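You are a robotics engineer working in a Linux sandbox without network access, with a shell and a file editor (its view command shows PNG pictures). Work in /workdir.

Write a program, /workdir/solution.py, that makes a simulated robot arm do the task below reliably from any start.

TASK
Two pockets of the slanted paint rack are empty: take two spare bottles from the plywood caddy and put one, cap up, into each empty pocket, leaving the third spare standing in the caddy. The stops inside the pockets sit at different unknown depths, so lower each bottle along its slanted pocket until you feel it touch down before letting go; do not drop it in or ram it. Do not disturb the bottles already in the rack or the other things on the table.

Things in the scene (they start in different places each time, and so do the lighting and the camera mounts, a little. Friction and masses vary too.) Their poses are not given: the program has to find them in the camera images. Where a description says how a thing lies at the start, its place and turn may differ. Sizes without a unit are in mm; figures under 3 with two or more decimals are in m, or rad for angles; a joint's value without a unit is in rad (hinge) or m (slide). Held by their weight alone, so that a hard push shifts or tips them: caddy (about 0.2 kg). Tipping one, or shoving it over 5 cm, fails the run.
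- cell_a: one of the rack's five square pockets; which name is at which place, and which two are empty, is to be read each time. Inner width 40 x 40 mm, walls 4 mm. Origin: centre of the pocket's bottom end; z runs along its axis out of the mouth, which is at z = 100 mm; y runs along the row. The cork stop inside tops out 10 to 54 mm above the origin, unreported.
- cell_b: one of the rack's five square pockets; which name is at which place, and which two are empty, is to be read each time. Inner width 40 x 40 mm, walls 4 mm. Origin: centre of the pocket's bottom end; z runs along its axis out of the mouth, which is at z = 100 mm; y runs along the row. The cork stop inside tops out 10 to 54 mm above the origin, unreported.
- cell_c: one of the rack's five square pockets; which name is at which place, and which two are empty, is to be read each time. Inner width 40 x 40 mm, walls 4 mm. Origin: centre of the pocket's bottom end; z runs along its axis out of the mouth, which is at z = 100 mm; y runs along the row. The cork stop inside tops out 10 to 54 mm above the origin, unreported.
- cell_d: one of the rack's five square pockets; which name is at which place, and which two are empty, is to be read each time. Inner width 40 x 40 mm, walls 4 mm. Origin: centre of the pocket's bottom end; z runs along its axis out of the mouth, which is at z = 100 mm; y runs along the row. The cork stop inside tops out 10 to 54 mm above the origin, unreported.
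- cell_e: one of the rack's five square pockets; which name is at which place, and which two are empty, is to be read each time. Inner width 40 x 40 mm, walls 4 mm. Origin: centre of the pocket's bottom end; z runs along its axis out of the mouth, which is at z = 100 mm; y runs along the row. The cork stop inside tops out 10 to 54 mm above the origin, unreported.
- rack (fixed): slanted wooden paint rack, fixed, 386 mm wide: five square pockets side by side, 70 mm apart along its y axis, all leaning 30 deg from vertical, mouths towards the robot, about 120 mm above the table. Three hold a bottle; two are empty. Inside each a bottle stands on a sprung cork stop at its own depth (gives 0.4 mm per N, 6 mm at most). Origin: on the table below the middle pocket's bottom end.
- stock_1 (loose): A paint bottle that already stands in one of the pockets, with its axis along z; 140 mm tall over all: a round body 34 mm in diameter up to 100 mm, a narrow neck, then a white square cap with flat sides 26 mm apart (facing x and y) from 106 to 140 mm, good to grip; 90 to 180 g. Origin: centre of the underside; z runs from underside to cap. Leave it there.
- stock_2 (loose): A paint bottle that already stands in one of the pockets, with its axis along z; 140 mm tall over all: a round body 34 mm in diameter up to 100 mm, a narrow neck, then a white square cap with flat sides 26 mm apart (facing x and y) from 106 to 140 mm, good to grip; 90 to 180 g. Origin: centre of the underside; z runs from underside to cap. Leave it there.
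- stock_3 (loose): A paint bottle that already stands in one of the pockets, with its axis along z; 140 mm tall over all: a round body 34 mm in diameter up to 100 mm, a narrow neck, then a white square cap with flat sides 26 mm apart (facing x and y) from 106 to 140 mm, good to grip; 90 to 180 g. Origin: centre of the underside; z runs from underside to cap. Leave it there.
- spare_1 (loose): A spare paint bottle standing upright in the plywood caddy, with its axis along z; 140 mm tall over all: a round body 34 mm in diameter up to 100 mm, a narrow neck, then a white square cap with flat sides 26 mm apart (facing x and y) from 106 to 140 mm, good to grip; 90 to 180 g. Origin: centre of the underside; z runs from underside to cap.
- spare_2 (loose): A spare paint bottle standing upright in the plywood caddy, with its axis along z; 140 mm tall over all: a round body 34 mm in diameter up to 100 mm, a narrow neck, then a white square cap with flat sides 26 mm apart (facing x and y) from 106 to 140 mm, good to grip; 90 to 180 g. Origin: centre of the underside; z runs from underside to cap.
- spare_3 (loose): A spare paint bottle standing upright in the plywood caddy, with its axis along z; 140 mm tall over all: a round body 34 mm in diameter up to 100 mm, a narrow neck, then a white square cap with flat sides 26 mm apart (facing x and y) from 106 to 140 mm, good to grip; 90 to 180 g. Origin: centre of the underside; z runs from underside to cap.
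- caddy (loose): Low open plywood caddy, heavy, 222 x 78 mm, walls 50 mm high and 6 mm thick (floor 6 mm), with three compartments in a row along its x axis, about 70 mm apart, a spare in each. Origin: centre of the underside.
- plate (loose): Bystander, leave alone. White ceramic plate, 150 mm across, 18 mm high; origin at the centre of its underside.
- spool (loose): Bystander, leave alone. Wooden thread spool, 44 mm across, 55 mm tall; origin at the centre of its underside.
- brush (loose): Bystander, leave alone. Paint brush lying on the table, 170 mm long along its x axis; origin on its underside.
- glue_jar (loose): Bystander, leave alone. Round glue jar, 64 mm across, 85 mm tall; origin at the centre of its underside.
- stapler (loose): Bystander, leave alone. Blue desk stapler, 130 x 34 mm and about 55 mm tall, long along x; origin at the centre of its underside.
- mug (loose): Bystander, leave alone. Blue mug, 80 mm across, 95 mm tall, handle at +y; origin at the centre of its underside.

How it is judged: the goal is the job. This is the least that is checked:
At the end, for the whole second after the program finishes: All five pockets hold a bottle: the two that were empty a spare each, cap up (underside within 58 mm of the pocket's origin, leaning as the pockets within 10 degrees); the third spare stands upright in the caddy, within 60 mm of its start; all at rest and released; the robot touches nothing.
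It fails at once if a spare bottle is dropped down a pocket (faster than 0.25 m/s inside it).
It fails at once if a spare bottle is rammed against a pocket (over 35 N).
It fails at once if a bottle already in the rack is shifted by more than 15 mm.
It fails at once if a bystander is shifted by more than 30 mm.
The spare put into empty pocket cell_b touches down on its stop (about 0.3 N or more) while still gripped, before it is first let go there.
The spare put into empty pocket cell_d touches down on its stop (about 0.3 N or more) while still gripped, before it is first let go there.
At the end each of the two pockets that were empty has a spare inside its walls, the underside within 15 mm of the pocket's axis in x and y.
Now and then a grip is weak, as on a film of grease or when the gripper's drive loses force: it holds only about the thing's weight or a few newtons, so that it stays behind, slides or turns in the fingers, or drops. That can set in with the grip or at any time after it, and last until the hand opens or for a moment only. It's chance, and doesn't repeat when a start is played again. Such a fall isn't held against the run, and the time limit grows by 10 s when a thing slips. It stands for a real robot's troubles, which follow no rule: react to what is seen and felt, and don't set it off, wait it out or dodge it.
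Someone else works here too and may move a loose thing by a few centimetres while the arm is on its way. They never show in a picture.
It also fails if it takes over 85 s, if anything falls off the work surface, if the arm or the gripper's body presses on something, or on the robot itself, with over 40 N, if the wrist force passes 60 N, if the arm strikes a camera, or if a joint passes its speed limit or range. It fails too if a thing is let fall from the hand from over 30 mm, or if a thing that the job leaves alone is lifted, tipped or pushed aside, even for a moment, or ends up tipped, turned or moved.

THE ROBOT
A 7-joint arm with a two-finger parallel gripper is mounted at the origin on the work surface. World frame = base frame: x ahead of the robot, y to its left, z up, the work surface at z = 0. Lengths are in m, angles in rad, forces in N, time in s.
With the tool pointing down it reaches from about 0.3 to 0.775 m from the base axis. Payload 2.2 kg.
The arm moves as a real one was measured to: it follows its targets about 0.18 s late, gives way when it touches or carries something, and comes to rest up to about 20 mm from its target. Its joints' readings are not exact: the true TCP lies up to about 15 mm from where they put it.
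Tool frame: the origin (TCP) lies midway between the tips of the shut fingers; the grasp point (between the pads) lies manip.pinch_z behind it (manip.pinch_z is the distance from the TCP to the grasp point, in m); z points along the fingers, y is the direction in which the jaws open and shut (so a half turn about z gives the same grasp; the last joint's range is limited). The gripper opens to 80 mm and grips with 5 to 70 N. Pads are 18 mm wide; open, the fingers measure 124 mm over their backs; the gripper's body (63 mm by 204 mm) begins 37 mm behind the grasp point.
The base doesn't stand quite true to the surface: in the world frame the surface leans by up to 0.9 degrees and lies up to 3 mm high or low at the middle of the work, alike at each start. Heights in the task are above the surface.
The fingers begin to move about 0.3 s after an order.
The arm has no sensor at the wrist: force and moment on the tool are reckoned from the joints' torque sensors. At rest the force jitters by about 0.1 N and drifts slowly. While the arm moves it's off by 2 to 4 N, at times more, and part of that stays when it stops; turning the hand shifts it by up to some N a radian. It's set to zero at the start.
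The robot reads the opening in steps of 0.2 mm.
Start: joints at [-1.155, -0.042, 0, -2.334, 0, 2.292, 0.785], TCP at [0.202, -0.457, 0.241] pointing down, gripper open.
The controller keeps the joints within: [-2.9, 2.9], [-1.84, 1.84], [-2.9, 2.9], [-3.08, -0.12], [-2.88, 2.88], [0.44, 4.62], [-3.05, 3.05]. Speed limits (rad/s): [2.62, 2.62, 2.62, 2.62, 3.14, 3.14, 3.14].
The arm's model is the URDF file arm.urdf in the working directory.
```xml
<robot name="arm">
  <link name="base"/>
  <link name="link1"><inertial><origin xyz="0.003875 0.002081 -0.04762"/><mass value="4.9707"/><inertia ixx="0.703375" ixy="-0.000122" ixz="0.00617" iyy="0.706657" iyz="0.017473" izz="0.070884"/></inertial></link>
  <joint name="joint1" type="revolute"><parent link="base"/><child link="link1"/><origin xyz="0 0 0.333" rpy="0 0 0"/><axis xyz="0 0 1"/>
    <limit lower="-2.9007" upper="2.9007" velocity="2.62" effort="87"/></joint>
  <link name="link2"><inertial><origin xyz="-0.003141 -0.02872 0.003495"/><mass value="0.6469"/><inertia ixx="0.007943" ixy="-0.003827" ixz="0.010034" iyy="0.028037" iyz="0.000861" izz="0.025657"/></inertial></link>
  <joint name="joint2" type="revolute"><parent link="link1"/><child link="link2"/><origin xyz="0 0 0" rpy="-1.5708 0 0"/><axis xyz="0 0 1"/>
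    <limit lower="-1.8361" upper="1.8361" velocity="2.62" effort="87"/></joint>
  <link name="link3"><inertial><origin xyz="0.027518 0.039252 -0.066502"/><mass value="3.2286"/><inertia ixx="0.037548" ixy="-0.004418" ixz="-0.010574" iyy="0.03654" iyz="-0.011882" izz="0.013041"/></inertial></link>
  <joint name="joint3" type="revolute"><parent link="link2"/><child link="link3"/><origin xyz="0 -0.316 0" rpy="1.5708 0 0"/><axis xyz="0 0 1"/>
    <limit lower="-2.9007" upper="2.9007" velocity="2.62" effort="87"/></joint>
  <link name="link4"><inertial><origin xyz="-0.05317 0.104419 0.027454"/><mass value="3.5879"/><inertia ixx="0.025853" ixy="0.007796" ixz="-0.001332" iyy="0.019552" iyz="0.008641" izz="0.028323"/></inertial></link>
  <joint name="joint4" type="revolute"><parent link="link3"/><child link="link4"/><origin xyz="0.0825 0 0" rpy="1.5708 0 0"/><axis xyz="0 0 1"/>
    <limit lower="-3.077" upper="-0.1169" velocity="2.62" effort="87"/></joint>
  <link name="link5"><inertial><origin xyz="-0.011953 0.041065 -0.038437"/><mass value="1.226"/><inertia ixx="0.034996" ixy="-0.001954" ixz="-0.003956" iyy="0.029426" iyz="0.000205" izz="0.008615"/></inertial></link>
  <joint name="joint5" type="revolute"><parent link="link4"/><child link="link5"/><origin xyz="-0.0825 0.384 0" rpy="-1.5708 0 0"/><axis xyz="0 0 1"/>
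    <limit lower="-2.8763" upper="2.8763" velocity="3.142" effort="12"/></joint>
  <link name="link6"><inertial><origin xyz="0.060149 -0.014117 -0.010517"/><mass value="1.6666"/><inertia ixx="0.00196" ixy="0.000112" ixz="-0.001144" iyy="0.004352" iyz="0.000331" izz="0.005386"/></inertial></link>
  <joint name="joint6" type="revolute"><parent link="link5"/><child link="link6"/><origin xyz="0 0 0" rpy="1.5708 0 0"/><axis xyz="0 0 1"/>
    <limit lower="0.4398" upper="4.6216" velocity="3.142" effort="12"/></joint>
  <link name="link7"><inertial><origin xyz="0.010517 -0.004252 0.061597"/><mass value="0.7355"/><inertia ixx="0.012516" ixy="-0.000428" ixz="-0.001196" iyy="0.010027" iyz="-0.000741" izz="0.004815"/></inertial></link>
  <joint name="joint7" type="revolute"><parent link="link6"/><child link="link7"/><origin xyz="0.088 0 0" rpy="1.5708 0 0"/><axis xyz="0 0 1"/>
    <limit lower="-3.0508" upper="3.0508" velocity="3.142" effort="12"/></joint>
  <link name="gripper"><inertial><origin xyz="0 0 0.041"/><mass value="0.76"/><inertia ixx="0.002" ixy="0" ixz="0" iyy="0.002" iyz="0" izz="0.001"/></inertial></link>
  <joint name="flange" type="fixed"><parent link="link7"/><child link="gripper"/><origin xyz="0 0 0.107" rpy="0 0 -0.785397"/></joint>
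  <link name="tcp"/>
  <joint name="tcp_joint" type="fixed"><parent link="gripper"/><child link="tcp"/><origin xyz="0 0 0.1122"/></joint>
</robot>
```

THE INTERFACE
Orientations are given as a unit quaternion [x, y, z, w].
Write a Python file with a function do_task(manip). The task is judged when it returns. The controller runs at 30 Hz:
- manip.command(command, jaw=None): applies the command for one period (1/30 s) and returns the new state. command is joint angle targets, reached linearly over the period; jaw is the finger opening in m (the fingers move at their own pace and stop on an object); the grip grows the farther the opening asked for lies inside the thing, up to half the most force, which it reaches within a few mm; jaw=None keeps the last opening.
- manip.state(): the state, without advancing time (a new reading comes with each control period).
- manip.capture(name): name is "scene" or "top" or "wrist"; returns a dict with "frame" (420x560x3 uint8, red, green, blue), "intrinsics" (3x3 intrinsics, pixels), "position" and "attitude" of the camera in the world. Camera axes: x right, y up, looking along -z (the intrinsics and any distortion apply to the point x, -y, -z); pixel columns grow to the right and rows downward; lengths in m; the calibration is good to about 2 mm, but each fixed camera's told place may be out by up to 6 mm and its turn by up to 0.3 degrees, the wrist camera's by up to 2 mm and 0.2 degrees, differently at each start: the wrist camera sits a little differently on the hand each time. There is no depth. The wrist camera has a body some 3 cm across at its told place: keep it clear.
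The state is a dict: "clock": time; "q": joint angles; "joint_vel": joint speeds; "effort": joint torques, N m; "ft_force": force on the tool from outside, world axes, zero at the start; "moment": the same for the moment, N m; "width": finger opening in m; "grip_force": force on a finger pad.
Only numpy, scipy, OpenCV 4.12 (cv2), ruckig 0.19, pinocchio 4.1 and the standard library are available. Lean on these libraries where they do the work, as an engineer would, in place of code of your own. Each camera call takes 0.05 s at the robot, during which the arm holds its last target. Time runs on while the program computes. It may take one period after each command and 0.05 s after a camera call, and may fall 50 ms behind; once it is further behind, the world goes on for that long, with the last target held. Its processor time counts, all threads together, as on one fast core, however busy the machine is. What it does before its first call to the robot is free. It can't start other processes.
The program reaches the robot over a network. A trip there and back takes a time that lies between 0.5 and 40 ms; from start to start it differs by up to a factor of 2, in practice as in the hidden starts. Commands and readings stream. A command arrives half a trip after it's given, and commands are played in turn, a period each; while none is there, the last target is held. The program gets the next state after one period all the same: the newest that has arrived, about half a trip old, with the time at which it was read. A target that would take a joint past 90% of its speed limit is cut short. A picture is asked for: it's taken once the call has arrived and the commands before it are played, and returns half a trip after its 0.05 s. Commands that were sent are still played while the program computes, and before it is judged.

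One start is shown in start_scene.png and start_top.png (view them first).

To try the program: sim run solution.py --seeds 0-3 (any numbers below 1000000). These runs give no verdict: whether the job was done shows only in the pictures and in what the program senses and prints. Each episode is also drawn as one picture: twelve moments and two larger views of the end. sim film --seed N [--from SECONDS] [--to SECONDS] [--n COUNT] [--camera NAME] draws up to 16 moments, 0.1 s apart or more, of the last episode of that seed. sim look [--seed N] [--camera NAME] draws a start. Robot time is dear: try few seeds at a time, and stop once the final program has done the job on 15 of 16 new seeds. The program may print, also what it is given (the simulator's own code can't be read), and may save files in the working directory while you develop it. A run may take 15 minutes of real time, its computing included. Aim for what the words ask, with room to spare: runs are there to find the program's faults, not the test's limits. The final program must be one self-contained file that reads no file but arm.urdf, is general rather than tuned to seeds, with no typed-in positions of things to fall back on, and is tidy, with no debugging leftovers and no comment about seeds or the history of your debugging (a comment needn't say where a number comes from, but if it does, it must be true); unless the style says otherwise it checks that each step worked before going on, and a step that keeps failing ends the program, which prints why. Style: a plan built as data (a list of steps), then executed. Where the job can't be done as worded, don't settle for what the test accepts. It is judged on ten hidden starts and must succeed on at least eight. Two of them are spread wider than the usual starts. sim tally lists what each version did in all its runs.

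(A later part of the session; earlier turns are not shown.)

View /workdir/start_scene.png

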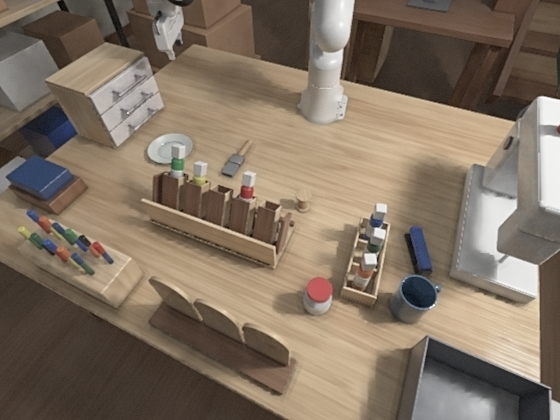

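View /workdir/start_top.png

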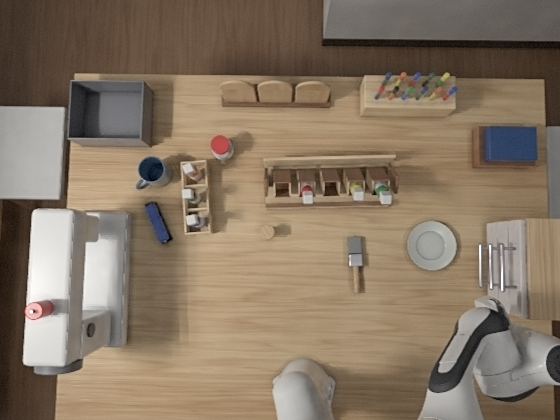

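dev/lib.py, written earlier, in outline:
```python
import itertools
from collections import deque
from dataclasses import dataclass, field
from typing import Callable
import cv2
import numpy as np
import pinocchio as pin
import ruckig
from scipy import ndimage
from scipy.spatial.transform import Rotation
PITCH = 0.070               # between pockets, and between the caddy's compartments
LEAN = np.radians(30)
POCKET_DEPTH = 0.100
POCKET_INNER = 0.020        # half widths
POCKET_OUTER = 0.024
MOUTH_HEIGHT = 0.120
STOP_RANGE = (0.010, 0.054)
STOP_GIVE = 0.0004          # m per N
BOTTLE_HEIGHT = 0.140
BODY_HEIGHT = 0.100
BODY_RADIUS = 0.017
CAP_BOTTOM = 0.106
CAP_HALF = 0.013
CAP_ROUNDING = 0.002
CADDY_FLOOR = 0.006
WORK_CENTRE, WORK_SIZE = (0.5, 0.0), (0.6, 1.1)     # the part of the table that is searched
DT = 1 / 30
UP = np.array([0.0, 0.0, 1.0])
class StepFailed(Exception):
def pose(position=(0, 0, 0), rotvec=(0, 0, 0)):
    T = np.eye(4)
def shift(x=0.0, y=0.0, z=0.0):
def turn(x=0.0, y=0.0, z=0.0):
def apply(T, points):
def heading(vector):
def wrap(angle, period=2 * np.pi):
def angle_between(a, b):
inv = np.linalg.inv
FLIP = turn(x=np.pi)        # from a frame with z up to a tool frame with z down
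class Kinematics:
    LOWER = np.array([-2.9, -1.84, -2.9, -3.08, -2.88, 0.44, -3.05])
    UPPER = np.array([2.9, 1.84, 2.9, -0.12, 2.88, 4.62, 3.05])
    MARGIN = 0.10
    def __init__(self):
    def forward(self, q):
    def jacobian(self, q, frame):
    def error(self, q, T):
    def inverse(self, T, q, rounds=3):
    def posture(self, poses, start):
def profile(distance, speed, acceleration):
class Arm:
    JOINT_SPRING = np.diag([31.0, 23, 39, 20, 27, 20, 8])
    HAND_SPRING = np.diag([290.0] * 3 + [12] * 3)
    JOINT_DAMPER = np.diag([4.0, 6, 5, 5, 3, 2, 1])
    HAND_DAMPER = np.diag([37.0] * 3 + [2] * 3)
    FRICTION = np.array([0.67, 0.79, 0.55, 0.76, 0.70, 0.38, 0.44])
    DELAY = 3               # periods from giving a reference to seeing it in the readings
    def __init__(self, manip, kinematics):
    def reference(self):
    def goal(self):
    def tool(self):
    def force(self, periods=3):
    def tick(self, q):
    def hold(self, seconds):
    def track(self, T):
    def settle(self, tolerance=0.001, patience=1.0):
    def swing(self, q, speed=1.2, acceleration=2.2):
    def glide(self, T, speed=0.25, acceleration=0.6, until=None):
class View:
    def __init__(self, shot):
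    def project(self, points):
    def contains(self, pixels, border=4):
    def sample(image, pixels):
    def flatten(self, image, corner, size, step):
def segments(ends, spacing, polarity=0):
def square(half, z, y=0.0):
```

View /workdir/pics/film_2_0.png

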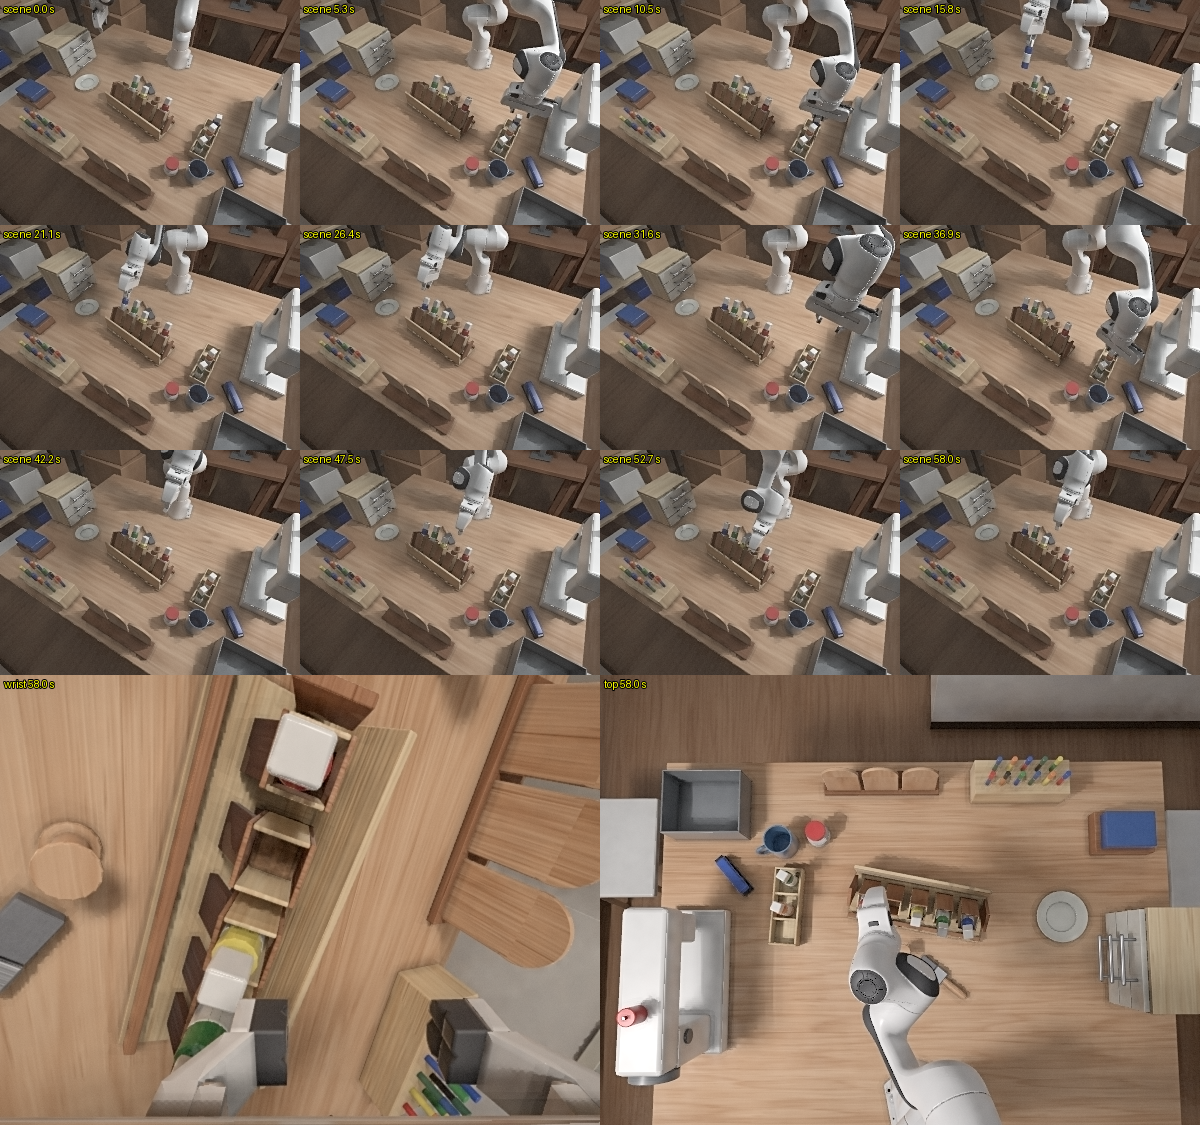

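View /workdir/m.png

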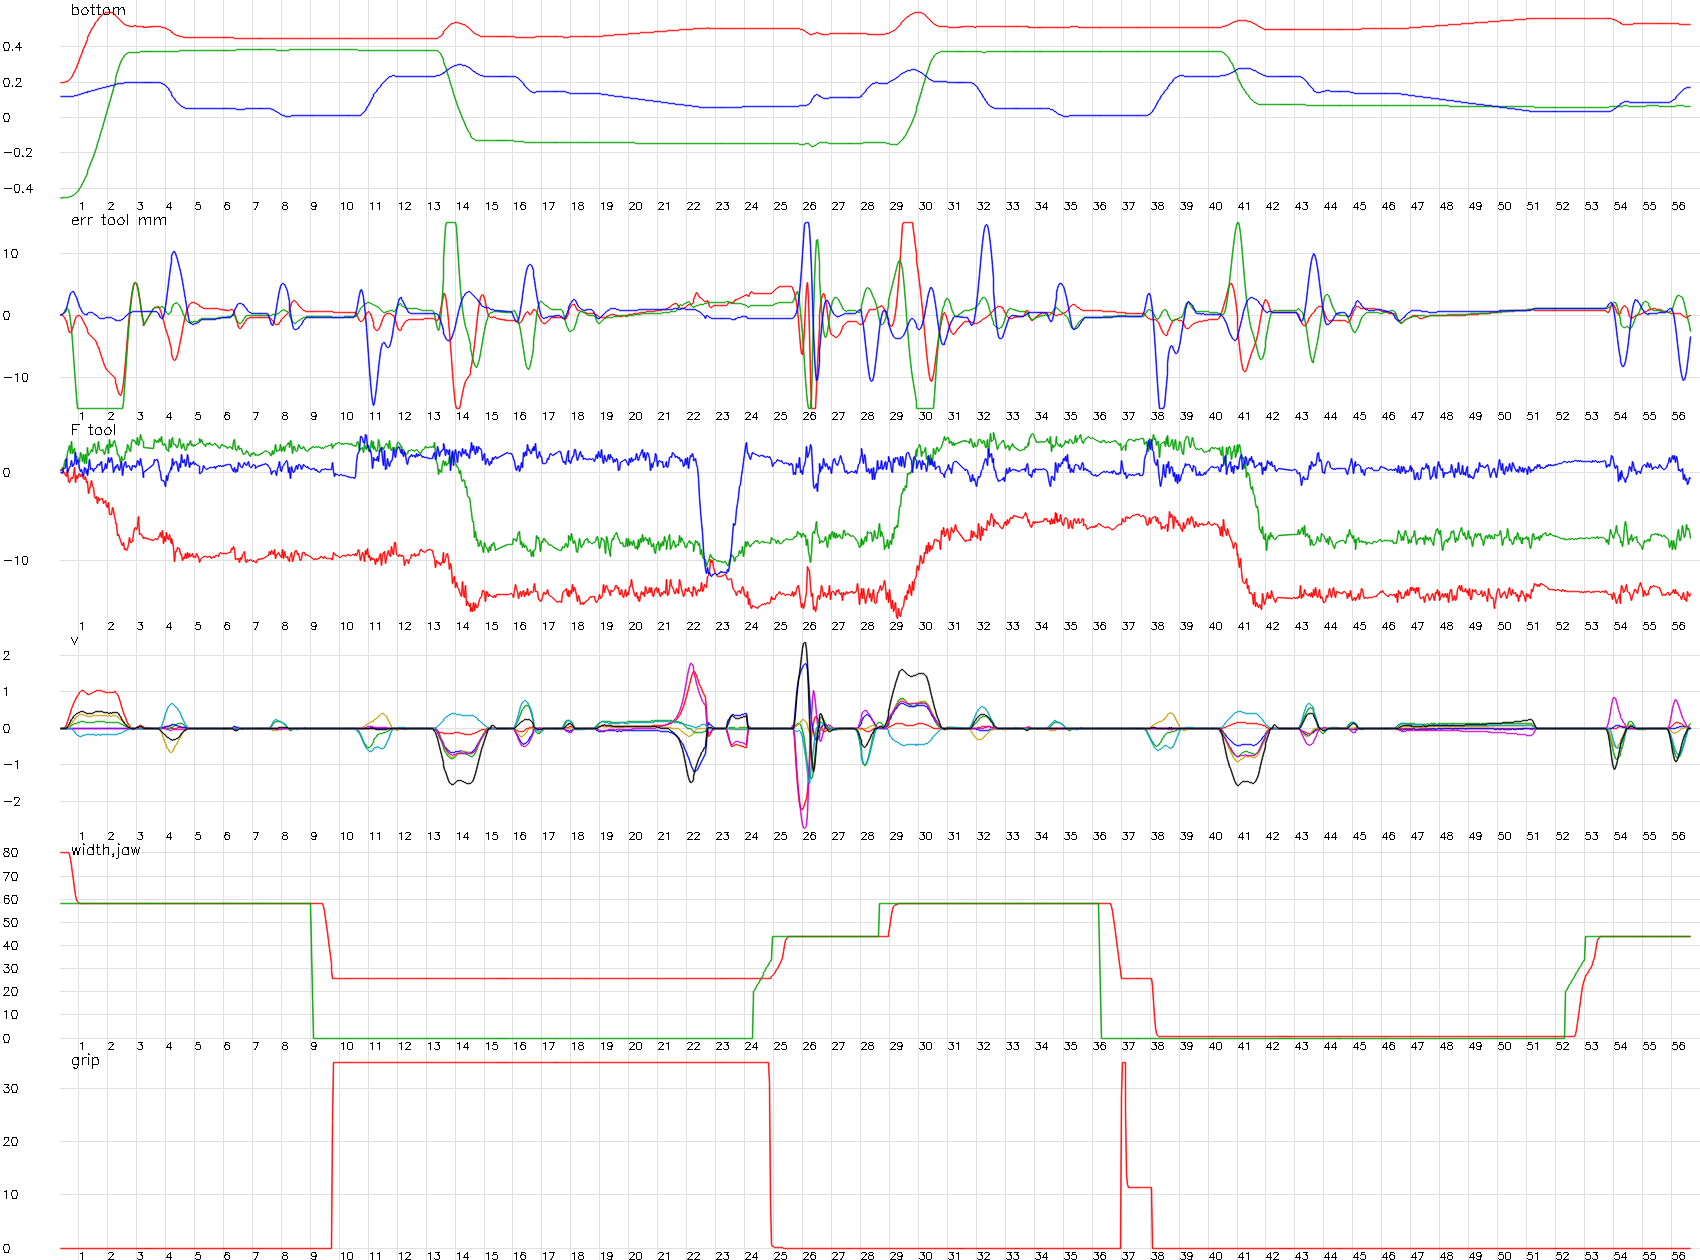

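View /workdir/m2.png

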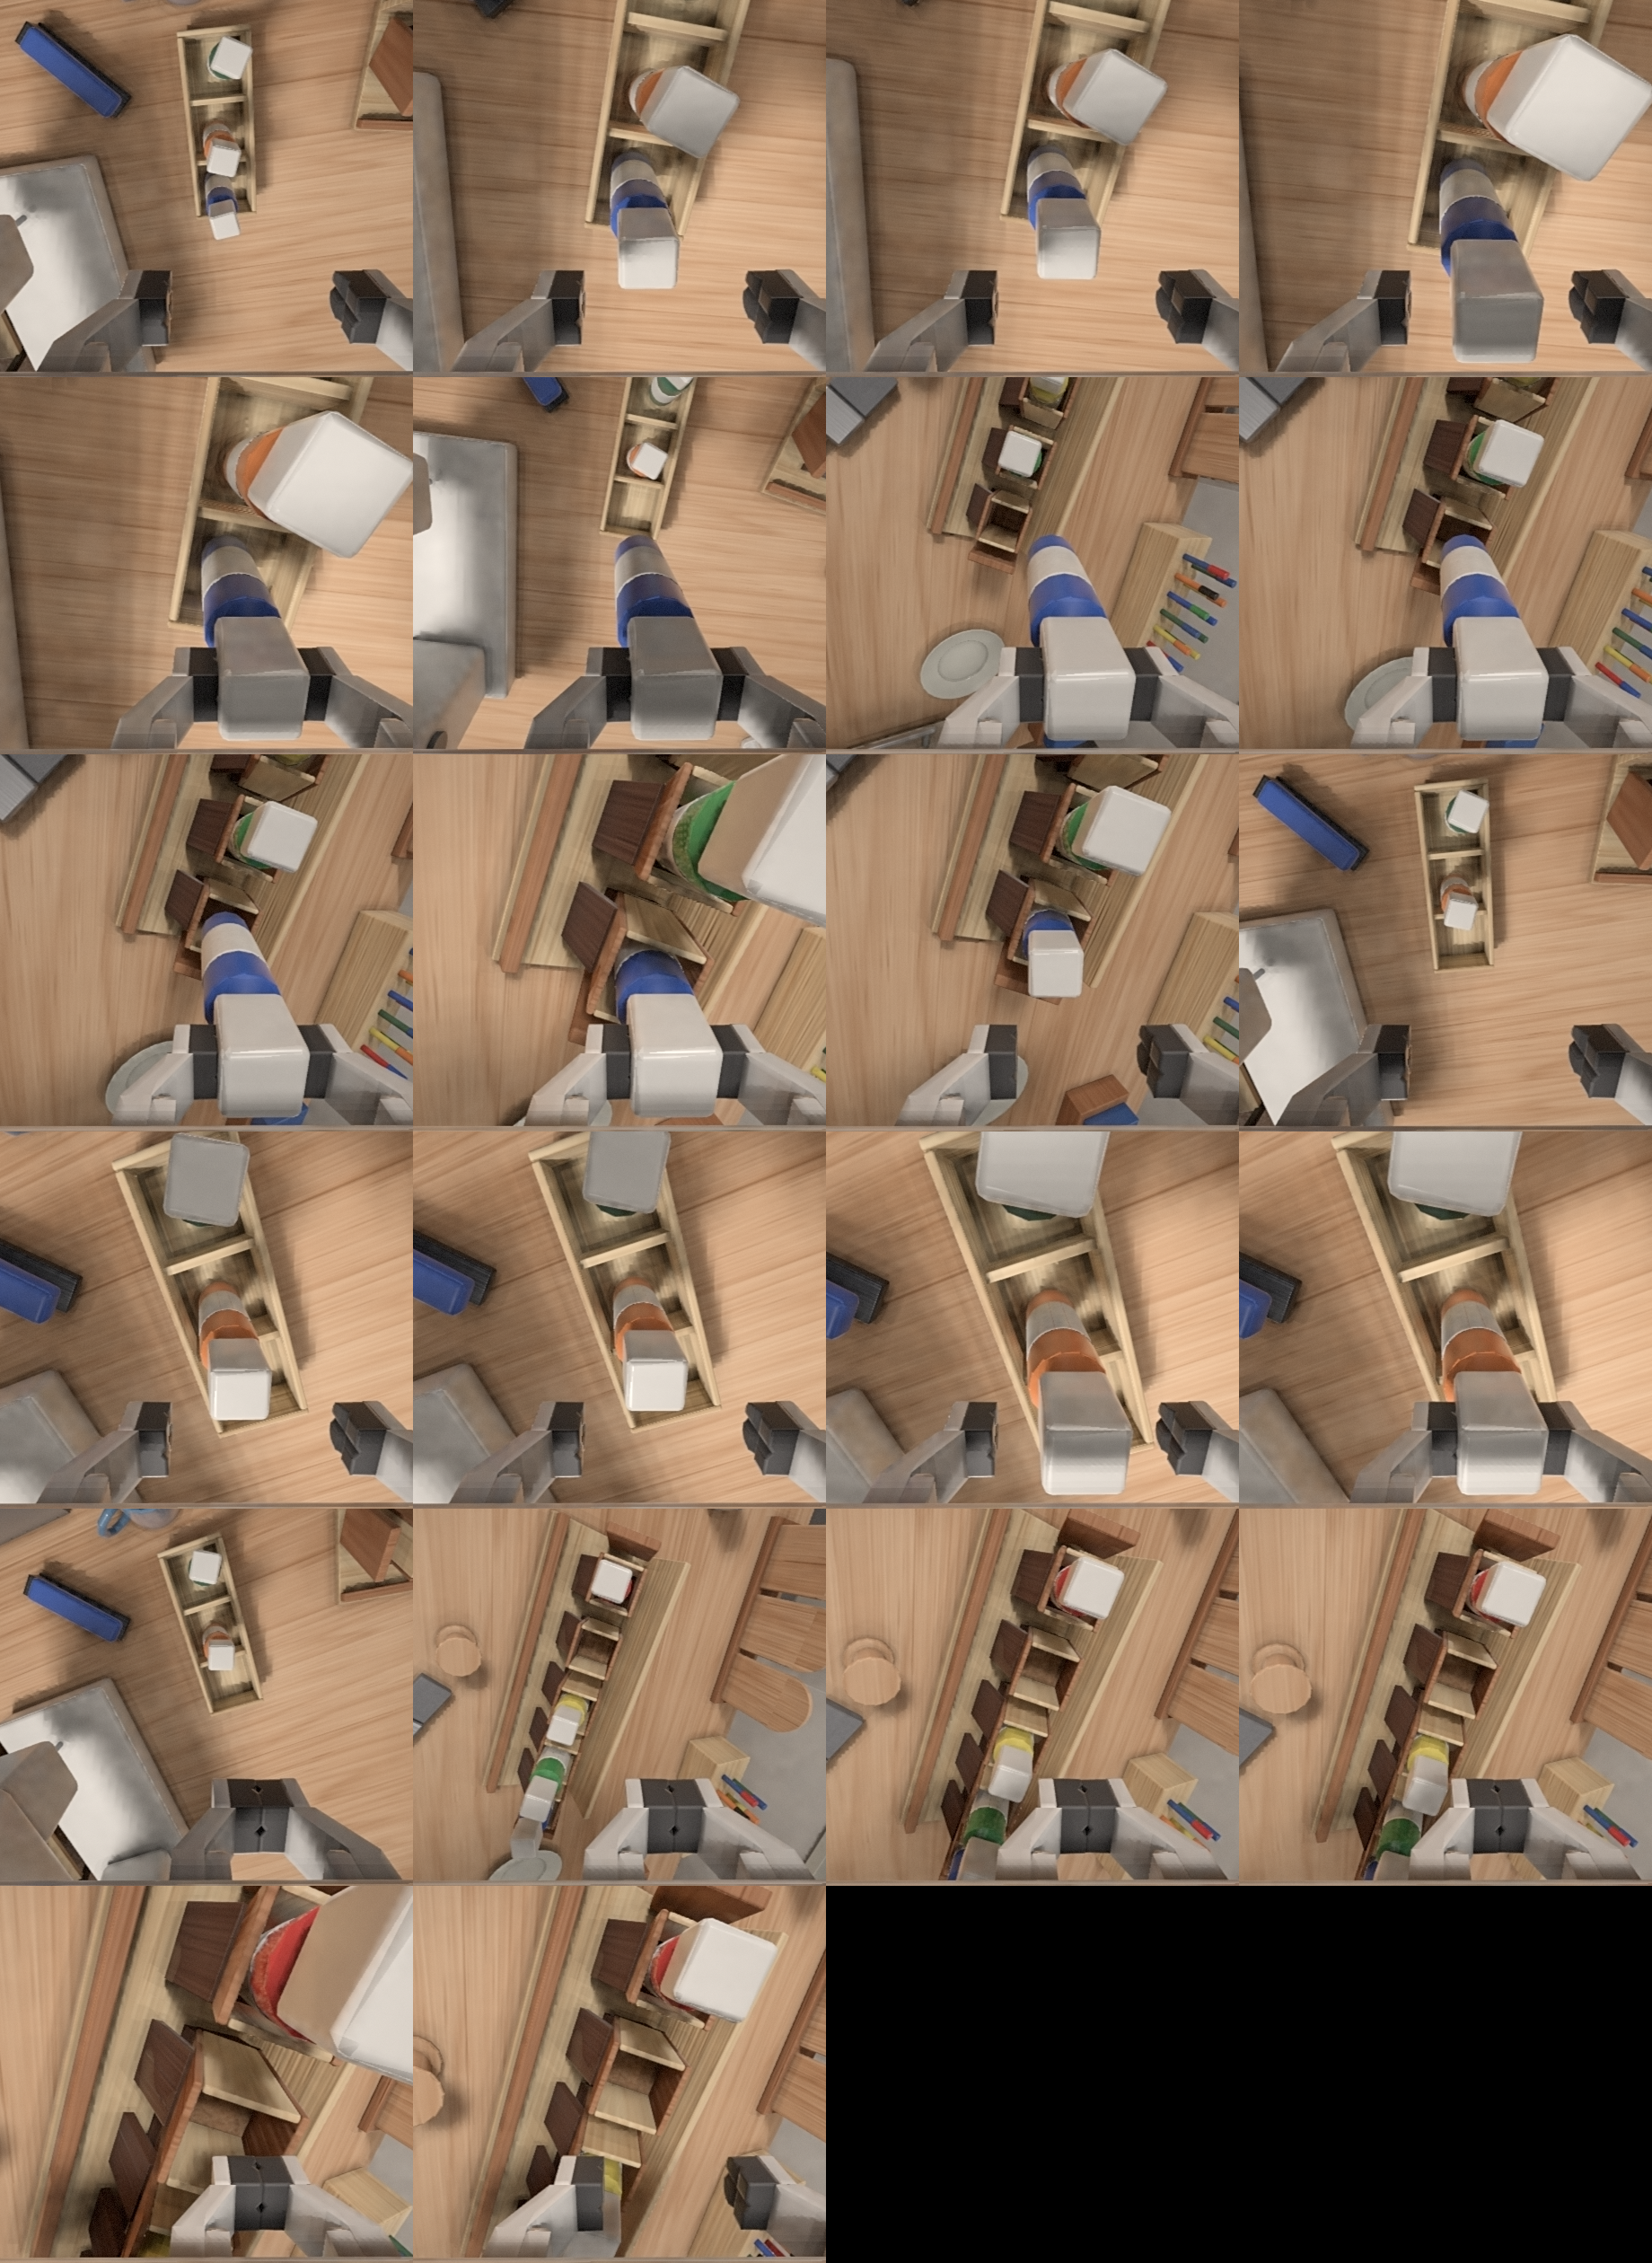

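```bash
cd /workdir; cat > dev/sing.py <<'E'
import sys,pickle; sys.path.insert(0,'dev')
from lib import *
np.set_printoptions(suppress=True,precision=2,linewidth=170)
kin=Kinematics(); W=np.array([1,1,1,.3,.3,.3])[:,None]
sv=lambda q:np.linalg.svd(kin.jacobian(q,kin.tcp)*W)[1][-1]
log,pics=pickle.load(open('data/run_42201468.pkl','rb'))
for l in log[::12]:
    if 15<l['clock']<28: print(round(l['clock'],1),l['ref'],round(sv(l['ref']),4))
def pocket(x,y,ry): return shift(x,y,.12)@turn(z=ry)@turn(y=-LEAN)
def hand(P,h): return P@shift(z=h+.118)@turn(z=np.radians(110))@FLIP
for P in (pocket(.47,-.135,-.2),pocket(.5,0,0),pocket(.56,-.2,.1)):
  for h in (.015,-.09):
    T=hand(P,h); q=kin.inverse(T,np.array([0,-.3,0,-2.6,0,2.9,-1.]),50); print('h',h)
    for sgn in(1,-1):
        x=q.copy(); n0=None
        for k in range(61):
            n=np.linalg.svd(kin.jacobian(x,kin.tcp))[2][-1]
            n=n*sgn*np.sign(n[4]) if n0 is None else n*np.sign(n@n0); n0=n
            if k%8==0: print('  ',x,round(sv(x),3))
            for _ in range(1):
                x=x+.08*n
                for i in range(3): x=x+np.linalg.pinv(kin.jacobian(x,kin.tcp)*W)@kin.error(x,T)
E
python3 dev/sing.py
```

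```text
15.2 [ 0.44 -0.9  -0.79 -2.78 -0.93  2.45 -0.61] 0.126
16.0 [ 0.44 -0.89 -0.81 -2.79 -0.94  2.46 -0.6 ] 0.1233
16.4 [ 0.43 -0.74 -0.93 -2.84 -1.08  2.67 -0.54] 0.093
16.8 [ 0.43 -0.66 -0.98 -2.84 -1.14  2.77 -0.5 ] 0.0803
17.2 [ 0.43 -0.66 -0.98 -2.84 -1.14  2.77 -0.5 ] 0.0803
17.8 [ 0.43 -0.63 -0.99 -2.84 -1.15  2.79 -0.49] 0.0771
18.2 [ 0.44 -0.6  -1.   -2.84 -1.17  2.82 -0.47] 0.0731
18.6 [ 0.44 -0.6  -1.   -2.84 -1.17  2.82 -0.47] 0.073
19.1 [ 0.46 -0.55 -1.02 -2.83 -1.18  2.87 -0.45] 0.0678
19.4 [ 0.48 -0.48 -1.05 -2.81 -1.2   2.92 -0.42] 0.0612
19.9 [ 0.5  -0.41 -1.07 -2.8  -1.22  2.98 -0.4 ] 0.0541
20.2 [ 0.53 -0.34 -1.1  -2.78 -1.22  3.04 -0.37] 0.0463
20.6 [ 0.55 -0.26 -1.12 -2.76 -1.22  3.11 -0.35] 0.0377
21.1 [ 0.58 -0.18 -1.15 -2.75 -1.21  3.18 -0.33] 0.0282
21.4 [ 0.63 -0.1  -1.19 -2.74 -1.16  3.26 -0.35] 0.0181
21.9 [ 0.79 -0.03 -1.32 -2.76 -0.95  3.32 -0.52] 0.0101
22.2 [ 1.29 -0.05 -1.71 -2.81 -0.36  3.34 -1.  ] 0.0099
22.6 [ 1.63 -0.08 -1.98 -2.81 -0.08  3.36 -1.23] 0.0151
23.1 [ 1.63 -0.08 -1.98 -2.81 -0.08  3.36 -1.23] 0.0151
23.5 [ 1.56 -0.07 -1.92 -2.82 -0.14  3.36 -1.18] 0.0135
23.9 [ 1.37 -0.05 -1.77 -2.82 -0.29  3.35 -1.06] 0.0108
24.3 [ 1.36 -0.05 -1.76 -2.82 -0.3   3.35 -1.05] 0.0106
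24.7 [ 1.36 -0.05 -1.76 -2.82 -0.3   3.35 -1.05] 0.0106
25.1 [ 1.36 -0.05 -1.76 -2.82 -0.3   3.35 -1.05] 0.0106
25.5 [ 1.36 -0.05 -1.76 -2.82 -0.3   3.35 -1.05] 0.0106
25.9 [ 0.59 -0.1  -1.15 -2.74 -1.14  3.25 -0.37] 0.0183
26.3 [ 0.49 -0.39 -1.06 -2.79 -1.2   3.01 -0.4 ] 0.0516
26.7 [ 0.49 -0.4  -1.06 -2.8  -1.2   3.   -0.41] 0.0524
27.1 [ 0.49 -0.4  -1.06 -2.8  -1.2   3.   -0.41] 0.0524
27.5 [ 0.49 -0.4  -1.06 -2.8  -1.2   3.   -0.41] 0.0524
h 0.015
   [-0.14 -0.39 -0.2  -2.95 -0.07  3.08 -1.21] 0.064
   [-0.27 -0.38  0.06 -2.93  0.4   3.07 -1.54] 0.057
   [-0.49 -0.39  0.36 -2.89  0.81  3.01 -1.84] 0.052
   [-0.82 -0.45  0.72 -2.84  1.13  2.89 -2.07] 0.061
   [-1.16 -0.65  1.04 -2.81  1.38  2.66 -2.21] 0.081
   [-1.39 -1.01  1.23 -2.8   1.58  2.28 -2.25] 0.114
   [-1.53 -1.45  1.31 -2.81  1.74  1.87 -2.22] 0.137
   [-1.63 -1.89  1.34 -2.83  1.92  1.47 -2.13] 0.112
   [-0.14 -0.39 -0.2  -2.95 -0.07  3.08 -1.21] 0.064
   [ 0.01 -0.4  -0.46 -2.92 -0.53  3.05 -0.88] 0.062
   [ 0.24 -0.45 -0.76 -2.87 -0.94  2.98 -0.58] 0.062
   [ 0.53 -0.62 -1.06 -2.82 -1.27  2.79 -0.36] 0.072
   [ 0.75 -0.97 -1.26 -2.8  -1.51  2.44 -0.27] 0.1
   [ 0.88 -1.4  -1.33 -2.8  -1.68  2.03 -0.28] 0.137
   [ 0.97 -1.84 -1.37 -2.82 -1.85  1.61 -0.35] 0.118
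   [ 1.06 -2.28 -1.38 -2.85 -2.06  1.23 -0.48] 0.086
h -0.09
   [-0.17  0.11 -0.26 -2.76 -0.52  3.41 -0.81] 0.023
   [-0.53  0.1   0.16 -2.78 -0.28  3.4  -1.02] 0.025
   [-0.88  0.11  0.57 -2.79 -0.02  3.4  -1.24] 0.026
   [-1.15  0.15  0.92 -2.78  0.33  3.41 -1.54] 0.028
   [-1.28  0.21  1.14 -2.73  0.76  3.43 -1.92] 0.036
   [-1.36  0.35  1.29 -2.64  1.16  3.52 -2.35] 0.038
   [-1.46  0.7   1.44 -2.56  1.31  3.82 -2.67] 0.057
   [-1.5   1.15  1.53 -2.51  1.24  4.2  -2.87] 0.096
   [-0.17  0.11 -0.26 -2.76 -0.52  3.41 -0.81] 0.023
   [ 0.16  0.14 -0.64 -2.72 -0.81  3.43 -0.55] 0.021
   [ 0.45  0.22 -0.98 -2.65 -1.12  3.49 -0.23] 0.025
   [ 0.72  0.46 -1.28 -2.58 -1.3   3.7   0.08] 0.046
   [ 0.84  0.88 -1.44 -2.53 -1.28  4.07  0.29] 0.083
   [ 0.87  1.33 -1.54 -2.48 -1.16  4.44  0.49] 0.12
   [ 0.85  1.77 -1.65 -2.43 -0.98  4.78  0.72] 0.151
   [ 0.77  2.17 -1.81 -2.37 -0.74  5.05  1.01] 0.148
h 0.015
   [ 0.01 -0.35 -0.02 -2.91 -0.03  3.09 -1.11] 0.058
   [-0.14 -0.35  0.24 -2.9   0.42  3.07 -1.44] 0.055
   [-0.37 -0.37  0.55 -2.86  0.83  3.02 -1.74] 0.054
   [-0.69 -0.46  0.89 -2.81  1.16  2.89 -1.97] 0.064
   [-0.98 -0.72  1.17 -2.77  1.42  2.61 -2.11] 0.085
   [-1.16 -1.13  1.3  -2.77  1.61  2.22 -2.13] 0.122
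   [-1.27 -1.57  1.34 -2.78  1.78  1.81 -2.09] 0.136
   [-1.37 -2.01  1.36 -2.8   1.96  1.41 -1.98] 0.108
   [ 0.01 -0.35 -0.02 -2.91 -0.03  3.09 -1.11] 0.058
   [ 0.17 -0.35 -0.29 -2.89 -0.49  3.07 -0.78] 0.054
   [ 0.42 -0.38 -0.6  -2.85 -0.88  3.   -0.49] 0.055
   [ 0.74 -0.49 -0.94 -2.8  -1.2   2.86 -0.27] 0.067
   [ 1.02 -0.78 -1.2  -2.77 -1.45  2.56 -0.15] 0.089
   [ 1.18 -1.19 -1.31 -2.77 -1.64  2.16 -0.14] 0.128
   [ 1.29 -1.64 -1.35 -2.78 -1.8   1.75 -0.19] 0.132
   [ 1.38 -2.08 -1.36 -2.81 -2.    1.35 -0.31] 0.104
h -0.09
   [ 0.03  0.11 -0.04 -2.76 -0.03  3.39 -1.11] 0.027
   [-0.29  0.12  0.35 -2.75  0.27  3.4  -1.36] 0.026
   [-0.56  0.15  0.7  -2.72  0.61  3.41 -1.67] 0.025
   [-0.76  0.22  0.96 -2.65  1.    3.44 -2.04] 0.026
   [-0.97  0.4   1.22 -2.56  1.29  3.59 -2.41] 0.035
   [-1.12  0.8   1.42 -2.5   1.31  3.94 -2.64] 0.07
   [-1.16  1.25  1.53 -2.46  1.21  4.32 -2.83] 0.109
   [-1.15  1.69  1.64 -2.41  1.04  4.67 -3.05] 0.142
   [ 0.03  0.11 -0.04 -2.76 -0.03  3.39 -1.11] 0.027
   [ 0.35  0.13 -0.43 -2.75 -0.33  3.4  -0.85] 0.026
   [ 0.6   0.16 -0.76 -2.71 -0.69  3.41 -0.53] 0.025
   [ 0.79  0.24 -1.01 -2.63 -1.07  3.46 -0.15] 0.026
   [ 1.02  0.47 -1.27 -2.55 -1.32  3.65  0.19] 0.04
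   [ 1.14  0.88 -1.44 -2.49 -1.3   4.01  0.41] 0.078
   [ 1.16  1.33 -1.55 -2.45 -1.18  4.39  0.6 ] 0.116
   [ 1.14  1.77 -1.66 -2.39 -1.    4.73  0.83] 0.147
h 0.015
   [ 0.54 -0.08 -0.92 -2.51  0.69  2.87 -2.26] 0.043
   [ 0.1  -0.05 -0.47 -2.5   0.78  2.84 -2.32] 0.056
   [-0.35 -0.05 -0.02 -2.5   0.82  2.83 -2.35] 0.063
   [-0.8  -0.05  0.43 -2.49  0.86  2.81 -2.38] 0.067
   [-1.25 -0.07  0.88 -2.48  0.91  2.79 -2.41] 0.067
   [-1.69 -0.15  1.3  -2.47  1.04  2.72 -2.5 ] 0.054
   [-1.91 -0.48  1.47 -2.43  1.35  2.44 -2.64] 0.097
   [-1.99 -0.91  1.44 -2.42  1.6   2.05 -2.68] 0.149
   [ 0.54 -0.08 -0.92 -2.51  0.69  2.87 -2.26] 0.043
   [ 0.87 -0.19 -1.28 -2.54  0.4   2.92 -2.05] 0.039
   [ 0.97 -0.32 -1.44 -2.55 -0.08  2.95 -1.69] 0.064
   [ 1.02 -0.47 -1.55 -2.53 -0.57  2.9  -1.33] 0.092
   [ 1.04 -0.72 -1.58 -2.47 -1.02  2.73 -1.02] 0.1
   [ 1.06 -1.1  -1.53 -2.43 -1.37  2.41 -0.85] 0.118
   [ 1.1  -1.54 -1.45 -2.42 -1.61  2.02 -0.82] 0.15
   [ 1.17 -1.97 -1.35 -2.43 -1.83  1.63 -0.87] 0.146
h -0.09
   [ 0.28  0.35 -0.59 -2.27  1.4   2.78 -2.76] 0.069
   [ 0.65  0.51 -1.   -2.26  1.55  2.59 -2.79] 0.092
   [ 0.89  0.85 -1.3  -2.27  1.74  2.27 -2.76] 0.128
   [ 0.99  1.27 -1.48 -2.29  1.94  1.9  -2.67] 0.16
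   [ 1.01  1.71 -1.59 -2.33  2.18  1.55 -2.51] 0.158
   [ 0.99  2.14 -1.68 -2.37  2.47  1.27 -2.29] 0.132
   [ 0.91  2.54 -1.77 -2.4   2.82  1.09 -2.01] 0.095
   [ 0.7   2.85 -1.98 -2.42  3.17  1.05 -1.73] 0.071
   [ 0.28  0.35 -0.59 -2.27  1.4   2.78 -2.76] 0.069
   [-0.14  0.29 -0.15 -2.28  1.26  2.9  -2.7 ] 0.055
   [-0.56  0.29  0.28 -2.31  1.08  3.   -2.59] 0.046
   [-0.92  0.34  0.62 -2.36  0.78  3.09 -2.37] 0.046
   [-1.13  0.39  0.78 -2.4   0.33  3.14 -2.02] 0.063
   [-1.24  0.43  0.81 -2.41 -0.16  3.15 -1.62] 0.071
   [-1.35  0.49  0.85 -2.37 -0.65  3.11 -1.23] 0.063
   [-1.51  0.63  0.98 -2.31 -1.1   2.99 -0.9 ] 0.059
```

```bash
cd /workdir; cat > dev/z.py <<'E'
import sys,pickle; sys.path.insert(0,'dev')
from lib import *
np.set_printoptions(suppress=True,precision=1,linewidth=170)
kin=Kinematics()
log,pics=pickle.load(open(f'data/run_{sys.argv[1]}.pkl','rb'))
L=[l for l in log if float(sys.argv[2])<l['clock']<float(sys.argv[3])]
T0=inv(kin.forward(L[0]['q']))
for l in L[::int(sys.argv[4])]:
    f=lambda k:(T0@kin.forward(l[k]))[:3,3]*1e3
    print('%.2f'%l['clock'],f('ref'),f('cmd'),f('q'),T0[:3,:3]@(l['ft_force']-L[0]['ft_force']),round(l['width']*1e3,1),round(l['grip_force'],1),l['jaw'] and round(l['jaw']*1e3,1))
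E
python3 dev/z.py 42201468 21.8 25.4 2; python3 dev/z.py 42201468 36.0 38.2 3
```

```text
21.82 [-1.3 -1.8  1.5] [-1.3  2.7  4. ] [ 0. -0. -0.] [0. 0. 0.] 25.9 34.9 0.0
21.88 [-1.3 -1.8  3.1] [-0.6  1.6  5.3] [0.1 0.2 1.6] [-1.  -0.5 -0.8] 25.9 34.9 0.0
21.95 [-1.3 -1.8  4.8] [0.3 0.6 6.7] [0.3 0.3 3.3] [-0.  -1.2  0.1] 25.9 34.9 0.0
22.02 [-1.3 -1.8  6.5] [ 4.4 -0.2  8.3] [0.5 0.5 4.8] [-0.4 -0.7  0.3] 25.9 34.9 0.0
22.08 [-1.3 -1.7  8.1] [ 4.2 -0.4 11.1] [0.7 0.5 6.5] [-0.4 -0.3 -0.2] 25.9 34.9 0.0
22.15 [-1.3 -1.7  9.8] [ 3.5 -0.1 13.8] [0.8 0.1 8.2] [-0.5 -0.5  0.3] 25.9 34.9 0.0
22.22 [-1.2 -1.7 11.4] [ 2.6  0.3 16.2] [ 1.2 -0.   9.9] [ 0.2 -0.9  0.1] 25.9 34.9 0.0
22.28 [-1.2 -1.7 13.1] [ 2.   0.7 18.5] [ 2.   0.1 11.5] [ 0.  -1.  -0.2] 25.9 34.9 0.0
22.35 [-1.2 -1.7 14.8] [ 1.3  1.7 20.7] [ 2.5  0.3 13.1] [-0.8 -0.5 -0.6] 25.9 34.9 0.0
22.42 [-1.2 -1.7 16.4] [-0.6  5.7 23. ] [ 2.1  0.4 14.6] [-0.2 -0.8 -2.2] 25.9 34.9 0.0
22.48 [-1.2 -1.7 18.1] [-1.4  7.3 25.2] [ 1.7  0.4 16. ] [-0.3 -1.9 -5.8] 25.9 35.0 0.0
22.55 [-1.2 -1.7 19.8] [-1.5  7.8 27.2] [ 1.5  0.2 17.4] [-0.4 -2.  -8.2] 25.9 35.0 0.0
22.62 [-1.2 -1.7 19.8] [-9.3  2.5 17.1] [ 1.4  0.  18.7] [  0.4  -2.4 -11.5] 25.9 35.0 0.0
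22.68 [-1.2 -1.7 19.8] [-1.5  7.  19.2] [ 1.5 -0.1 19.7] [  0.1  -3.3 -12.9] 25.9 35.0 0.0
22.75 [-1.2 -1.7 19.8] [-1.5  7.  19.2] [ 1.4  0.  19.5] [  1.3  -2.7 -12.9] 25.9 35.0 0.0
22.82 [-1.2 -1.7 19.8] [-1.5  7.  19.2] [ 0.7 -0.1 19.3] [  3.1  -1.9 -13.2] 25.9 35.0 0.0
22.88 [-1.2 -1.7 19.8] [-1.5  7.  19.2] [ 0.8 -0.1 19.2] [  3.   -2.1 -13.1] 25.9 35.0 0.0
22.95 [-1.2 -1.7 19.8] [-1.5  7.  19.2] [ 1.  -0.1 19.1] [  1.8  -2.3 -12.9] 25.9 35.0 0.0
23.02 [-1.2 -1.7 19.8] [-1.5  7.  19.2] [ 1.  -0.1 19.1] [  1.4  -2.4 -13. ] 25.9 35.0 0.0
23.08 [-1.2 -1.7 19.8] [-1.5  7.  19.2] [ 1.  -0.1 19.1] [  1.2  -2.5 -12.9] 25.9 35.0 0.0
23.15 [-1.2 -1.7 19.8] [-1.5  7.  19.2] [ 1.  -0.1 19.1] [  1.3  -2.6 -12.7] 25.9 35.0 0.0
23.30 [-1.2 -1.7 19.7] [-1.6  6.2 17.8] [ 1.  -0.1 19.1] [  1.4  -2.6 -12.9] 25.9 35.0 0.0
23.37 [-1.2 -1.7 19.4] [-2.9  2.8 16.1] [ 1.  -0.1 19.1] [  1.2  -2.8 -12.9] 25.9 35.0 0.0
23.43 [-1.2 -1.7 18.8] [-2.5  2.2 15.3] [ 1.3 -0.  19. ] [  0.9  -3.1 -12.6] 25.9 35.0 0.0
23.50 [-1.2 -1.7 18.1] [-1.7  2.9 15. ] [ 1.2 -0.4 18.5] [  1.   -2.3 -11.1] 25.9 35.0 0.0
23.57 [-1.2 -1.7 17.5] [-1.9  3.2 14.5] [ 1.1 -0.5 17.7] [ 0.2 -2.1 -8.5] 25.9 35.0 0.0
23.63 [-1.2 -1.7 16.8] [-2.1  3.5 14. ] [ 1.2 -0.7 17. ] [-0.4 -2.6 -7.3] 25.9 35.0 0.0
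23.70 [-1.2 -1.7 16.2] [-2.4  4.  13.4] [ 1.2 -0.8 16.5] [-0.5 -2.3 -6.9] 25.9 35.0 0.0
23.77 [-1.2 -1.7 15.5] [-2.8  4.6 12.9] [ 1.2 -0.8 16. ] [-0.4 -2.2 -4.8] 25.9 35.0 0.0
23.83 [-1.2 -1.7 14.9] [-3.3  5.3 12.3] [ 1.2 -0.9 15.4] [-0.3 -1.5 -2.9] 25.9 35.0 0.0
23.90 [-1.2 -1.7 14.2] [-3.8  6.  11.8] [ 1.2 -1.  14.8] [-0.3 -1.6 -1.6] 25.9 34.9 0.0
23.97 [-1.2 -1.7 13.5] [-4.3  6.6 11.2] [ 1.2 -1.1 14.2] [-0.  -2.1 -0. ] 25.9 34.9 0.0
24.03 [-1.2 -1.7 13.5] [ 2.4  9.5 12.9] [ 1.3 -1.3 13.5] [-0.8 -0.4  1.6] 25.9 34.9 0.0
24.10 [-1.2 -1.7 13.5] [-1.8  7.3 12.4] [ 1.2 -1.5 12.9] [-0.3 -0.4  0.9] 25.9 34.9 0.0
24.17 [-1.2 -1.7 13.5] [-1.8  7.3 12.4] [ 1.3 -1.5 12.9] [-1.2 -1.   0.4] 25.9 34.9 0.0
24.23 [-1.2 -1.7 13.5] [-1.8  7.3 12.4] [ 1.6 -1.3 12.9] [-2.3 -0.7  0.7] 25.9 35.0 0.0
24.30 [-1.2 -1.7 13.5] [-1.8  7.3 12.4] [ 1.4 -1.4 12.9] [-2.  -0.6  0.9] 25.9 34.9 20.0
24.37 [-1.2 -1.7 13.5] [-1.8  7.3 12.4] [ 1.4 -1.4 12.9] [-2.1 -0.3  0.8] 25.9 34.9 21.5
24.43 [-1.2 -1.7 13.5] [-1.8  7.3 12.4] [ 1.4 -1.4 12.9] [-2.3 -0.3  0.7] 25.9 34.9 22.9
24.50 [-1.2 -1.7 13.5] [-1.8  7.3 12.4] [ 1.4 -1.4 12.9] [-2.1 -0.6  0.6] 25.9 34.9 24.4
24.57 [-1.2 -1.7 13.5] [-1.8  7.3 12.4] [ 1.4 -1.4 12.9] [-1.8 -0.4  0.6] 25.9 34.9 25.9
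24.63 [-1.2 -1.7 13.5] [-1.8  7.3 12.4] [ 1.4 -1.4 12.9] [-1.8 -0.5  0.6] 25.9 34.9 27.4
24.70 [-1.2 -1.7 13.5] [-1.8  7.3 12.4] [ 1.4 -1.4 12.9] [-1.7 -0.6  0.6] 25.9 34.9 28.8
24.77 [-1.2 -1.7 13.5] [-1.8  7.3 12.4] [ 1.4 -1.4 12.9] [-1.8 -0.6  0.6] 25.9 34.9 30.3
24.83 [-1.2 -1.7 13.5] [-1.8  7.3 12.4] [ 1.4 -1.4 12.9] [-1.7 -0.6  0.4] 25.9 34.9 31.8
24.90 [-1.2 -1.7 13.5] [-1.8  7.3 12.4] [ 1.4 -1.4 12.9] [-1.5 -0.6  0.3] 25.9 8.9 33.3
24.97 [-1.2 -1.7 13.5] [-1.8  7.3 12.4] [ 1.6 -1.3 12.9] [-1.2 -0.1 -0.6] 26.9 0.2 44.0
25.03 [-1.2 -1.7 13.5] [-1.8  7.3 12.4] [ 1.9 -1.2 13. ] [-1.2 -0.1 -0.1] 28.1 0.2 44.0
25.10 [-1.2 -1.7 13.5] [-1.8  7.3 12.4] [ 2.2 -1.1 13. ] [-0.7 -0.6 -0. ] 29.5 0.2 44.0
25.17 [-1.2 -1.7 13.5] [-1.8  7.3 12.4] [ 2.3 -1.  13. ] [-0.6 -0.3  0.1] 31.0 0.2 44.0
25.23 [-1.2 -1.7 13.5] [-1.8  7.3 12.4] [ 2.4 -1.  13. ] [-0.6 -0.6  0. ] 32.6 0.1 44.0
25.30 [-1.2 -1.7 13.5] [-1.8  7.3 12.4] [ 2.4 -0.9 13. ] [-0.6 -0.5 -0.1] 34.8 0.1 44.0
25.37 [-1.2 -1.7 13.5] [-1.8  7.3 12.4] [ 2.4 -0.9 13. ] [-0.7 -0.3 -0.2] 40.1 0.0 44.0
36.02 [-0.3  0.3  0.4] [-1.1 -1.7 -4.9] [0. 0. 0.] [0. 0. 0.] 58.1 0.0 58.0
36.12 [-0.3  0.3  0.4] [-1.2 -1.6 -4.9] [0. 0. 0.] [ 0.2 -0.2 -0. ] 58.1 0.0 58.0
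36.22 [-0.3  0.3  0.4] [-1.3 -1.6 -4.8] [0. 0. 0.] [ 0.4 -0.5 -0.1] 58.1 0.0 58.0
36.40 [-0.3  0.3  0.4] [-1.3 -1.6 -4.7] [0.  0.1 0. ] [ 0.2 -0.4  0.3] 58.1 0.0 0.0
36.50 [-0.3  0.3  0.4] [-1.4 -1.6 -4.6] [-0.   0.1  0. ] [-0.  -0.5  0.4] 58.1 0.0 0.0
36.60 [-0.3  0.3  0.4] [-1.4 -1.6 -4.6] [-0.   0.1  0. ] [-0.  -0.6  0.3] 58.1 0.0 0.0
36.70 [-0.3  0.3  0.4] [-1.5 -1.6 -4.5] [-0.   0.1  0.1] [-0.2 -0.5  0.1] 54.7 0.0 0.0
36.80 [-0.3  0.3  0.4] [-1.5 -1.6 -4.4] [-0.1  0.2  0.1] [-0.  -0.4  0.2] 45.6 0.0 0.0
36.90 [-0.3  0.3  0.4] [-1.3 -1.6 -4.3] [-0.1  0.2  0.1] [ 0.4 -0.7  0. ] 35.8 0.0 0.0
37.00 [-0.3  0.3  0.4] [-1.4 -1.6 -4.3] [-0.1  0.2  0.1] [ 0.3 -1.5  1.6] 25.9 28.7 0.0
37.10 [-0.3  0.3  0.4] [-1.3 -1.6 -4.3] [-0.2  0.2  0.1] [ 0.7 -0.9  0.1] 25.9 34.9 0.0
37.20 [-0.3  0.3  0.4] [-1.3 -1.6 -4.2] [-0.2  0.2  0.1] [ 1.2 -0.6 -0.5] 25.9 13.9 0.0
37.30 [-0.3  0.3  0.4] [-1.2 -1.5 -4.2] [-0.3  0.2  0.1] [ 1.1 -0.3  0.1] 25.9 11.4 0.0
37.40 [-0.3  0.3  0.4] [-1.2 -1.5 -4.1] [-0.3  0.2  0.1] [ 1.3 -0.4 -0. ] 25.9 11.3 0.0
37.50 [-0.3  0.3  0.4] [-1.2 -1.4 -4.1] [-0.3  0.2  0.1] [ 1.4 -0.3 -0. ] 25.9 11.3 0.0
37.68 [-0.3  0.3 -0.1] [ -2.4   0.5 -11.6] [-0.3  0.2  0.1] [ 1.2 -0.1 -0. ] 25.9 11.3 0.0
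37.78 [-0.3  0.3 -3.5] [ -2.3   0.6 -26.6] [-0.2  0.2  0.1] [ 1.3 -0.2  0.2] 25.9 11.3 0.0
37.88 [ -0.3   0.3 -12.3] [ -2.    1.1 -48.5] [-0.5  0.6 -1.1] [ 0.4 -0.5  2.4] 25.9 11.3 0.0
37.98 [ -0.2   0.3 -27. ] [ -1.9   2.3 -74.6] [-0.8  0.9 -8.8] [ 1.1 -0.1  3.3] 25.9 11.3 0.0
38.08 [ -0.2   0.2 -47.3] [  -1.8    3.2 -102.3] [ -0.9   0.7 -26.3] [ 1.1 -0.4  2.7] 22.6 0.0 0.0
38.18 [ -0.1   0.2 -71.2] [  -1.    3. -124.] [ -0.8   0.1 -53.2] [ 1.2 -0.2  1.3] 4.6 0.0 0.0
```

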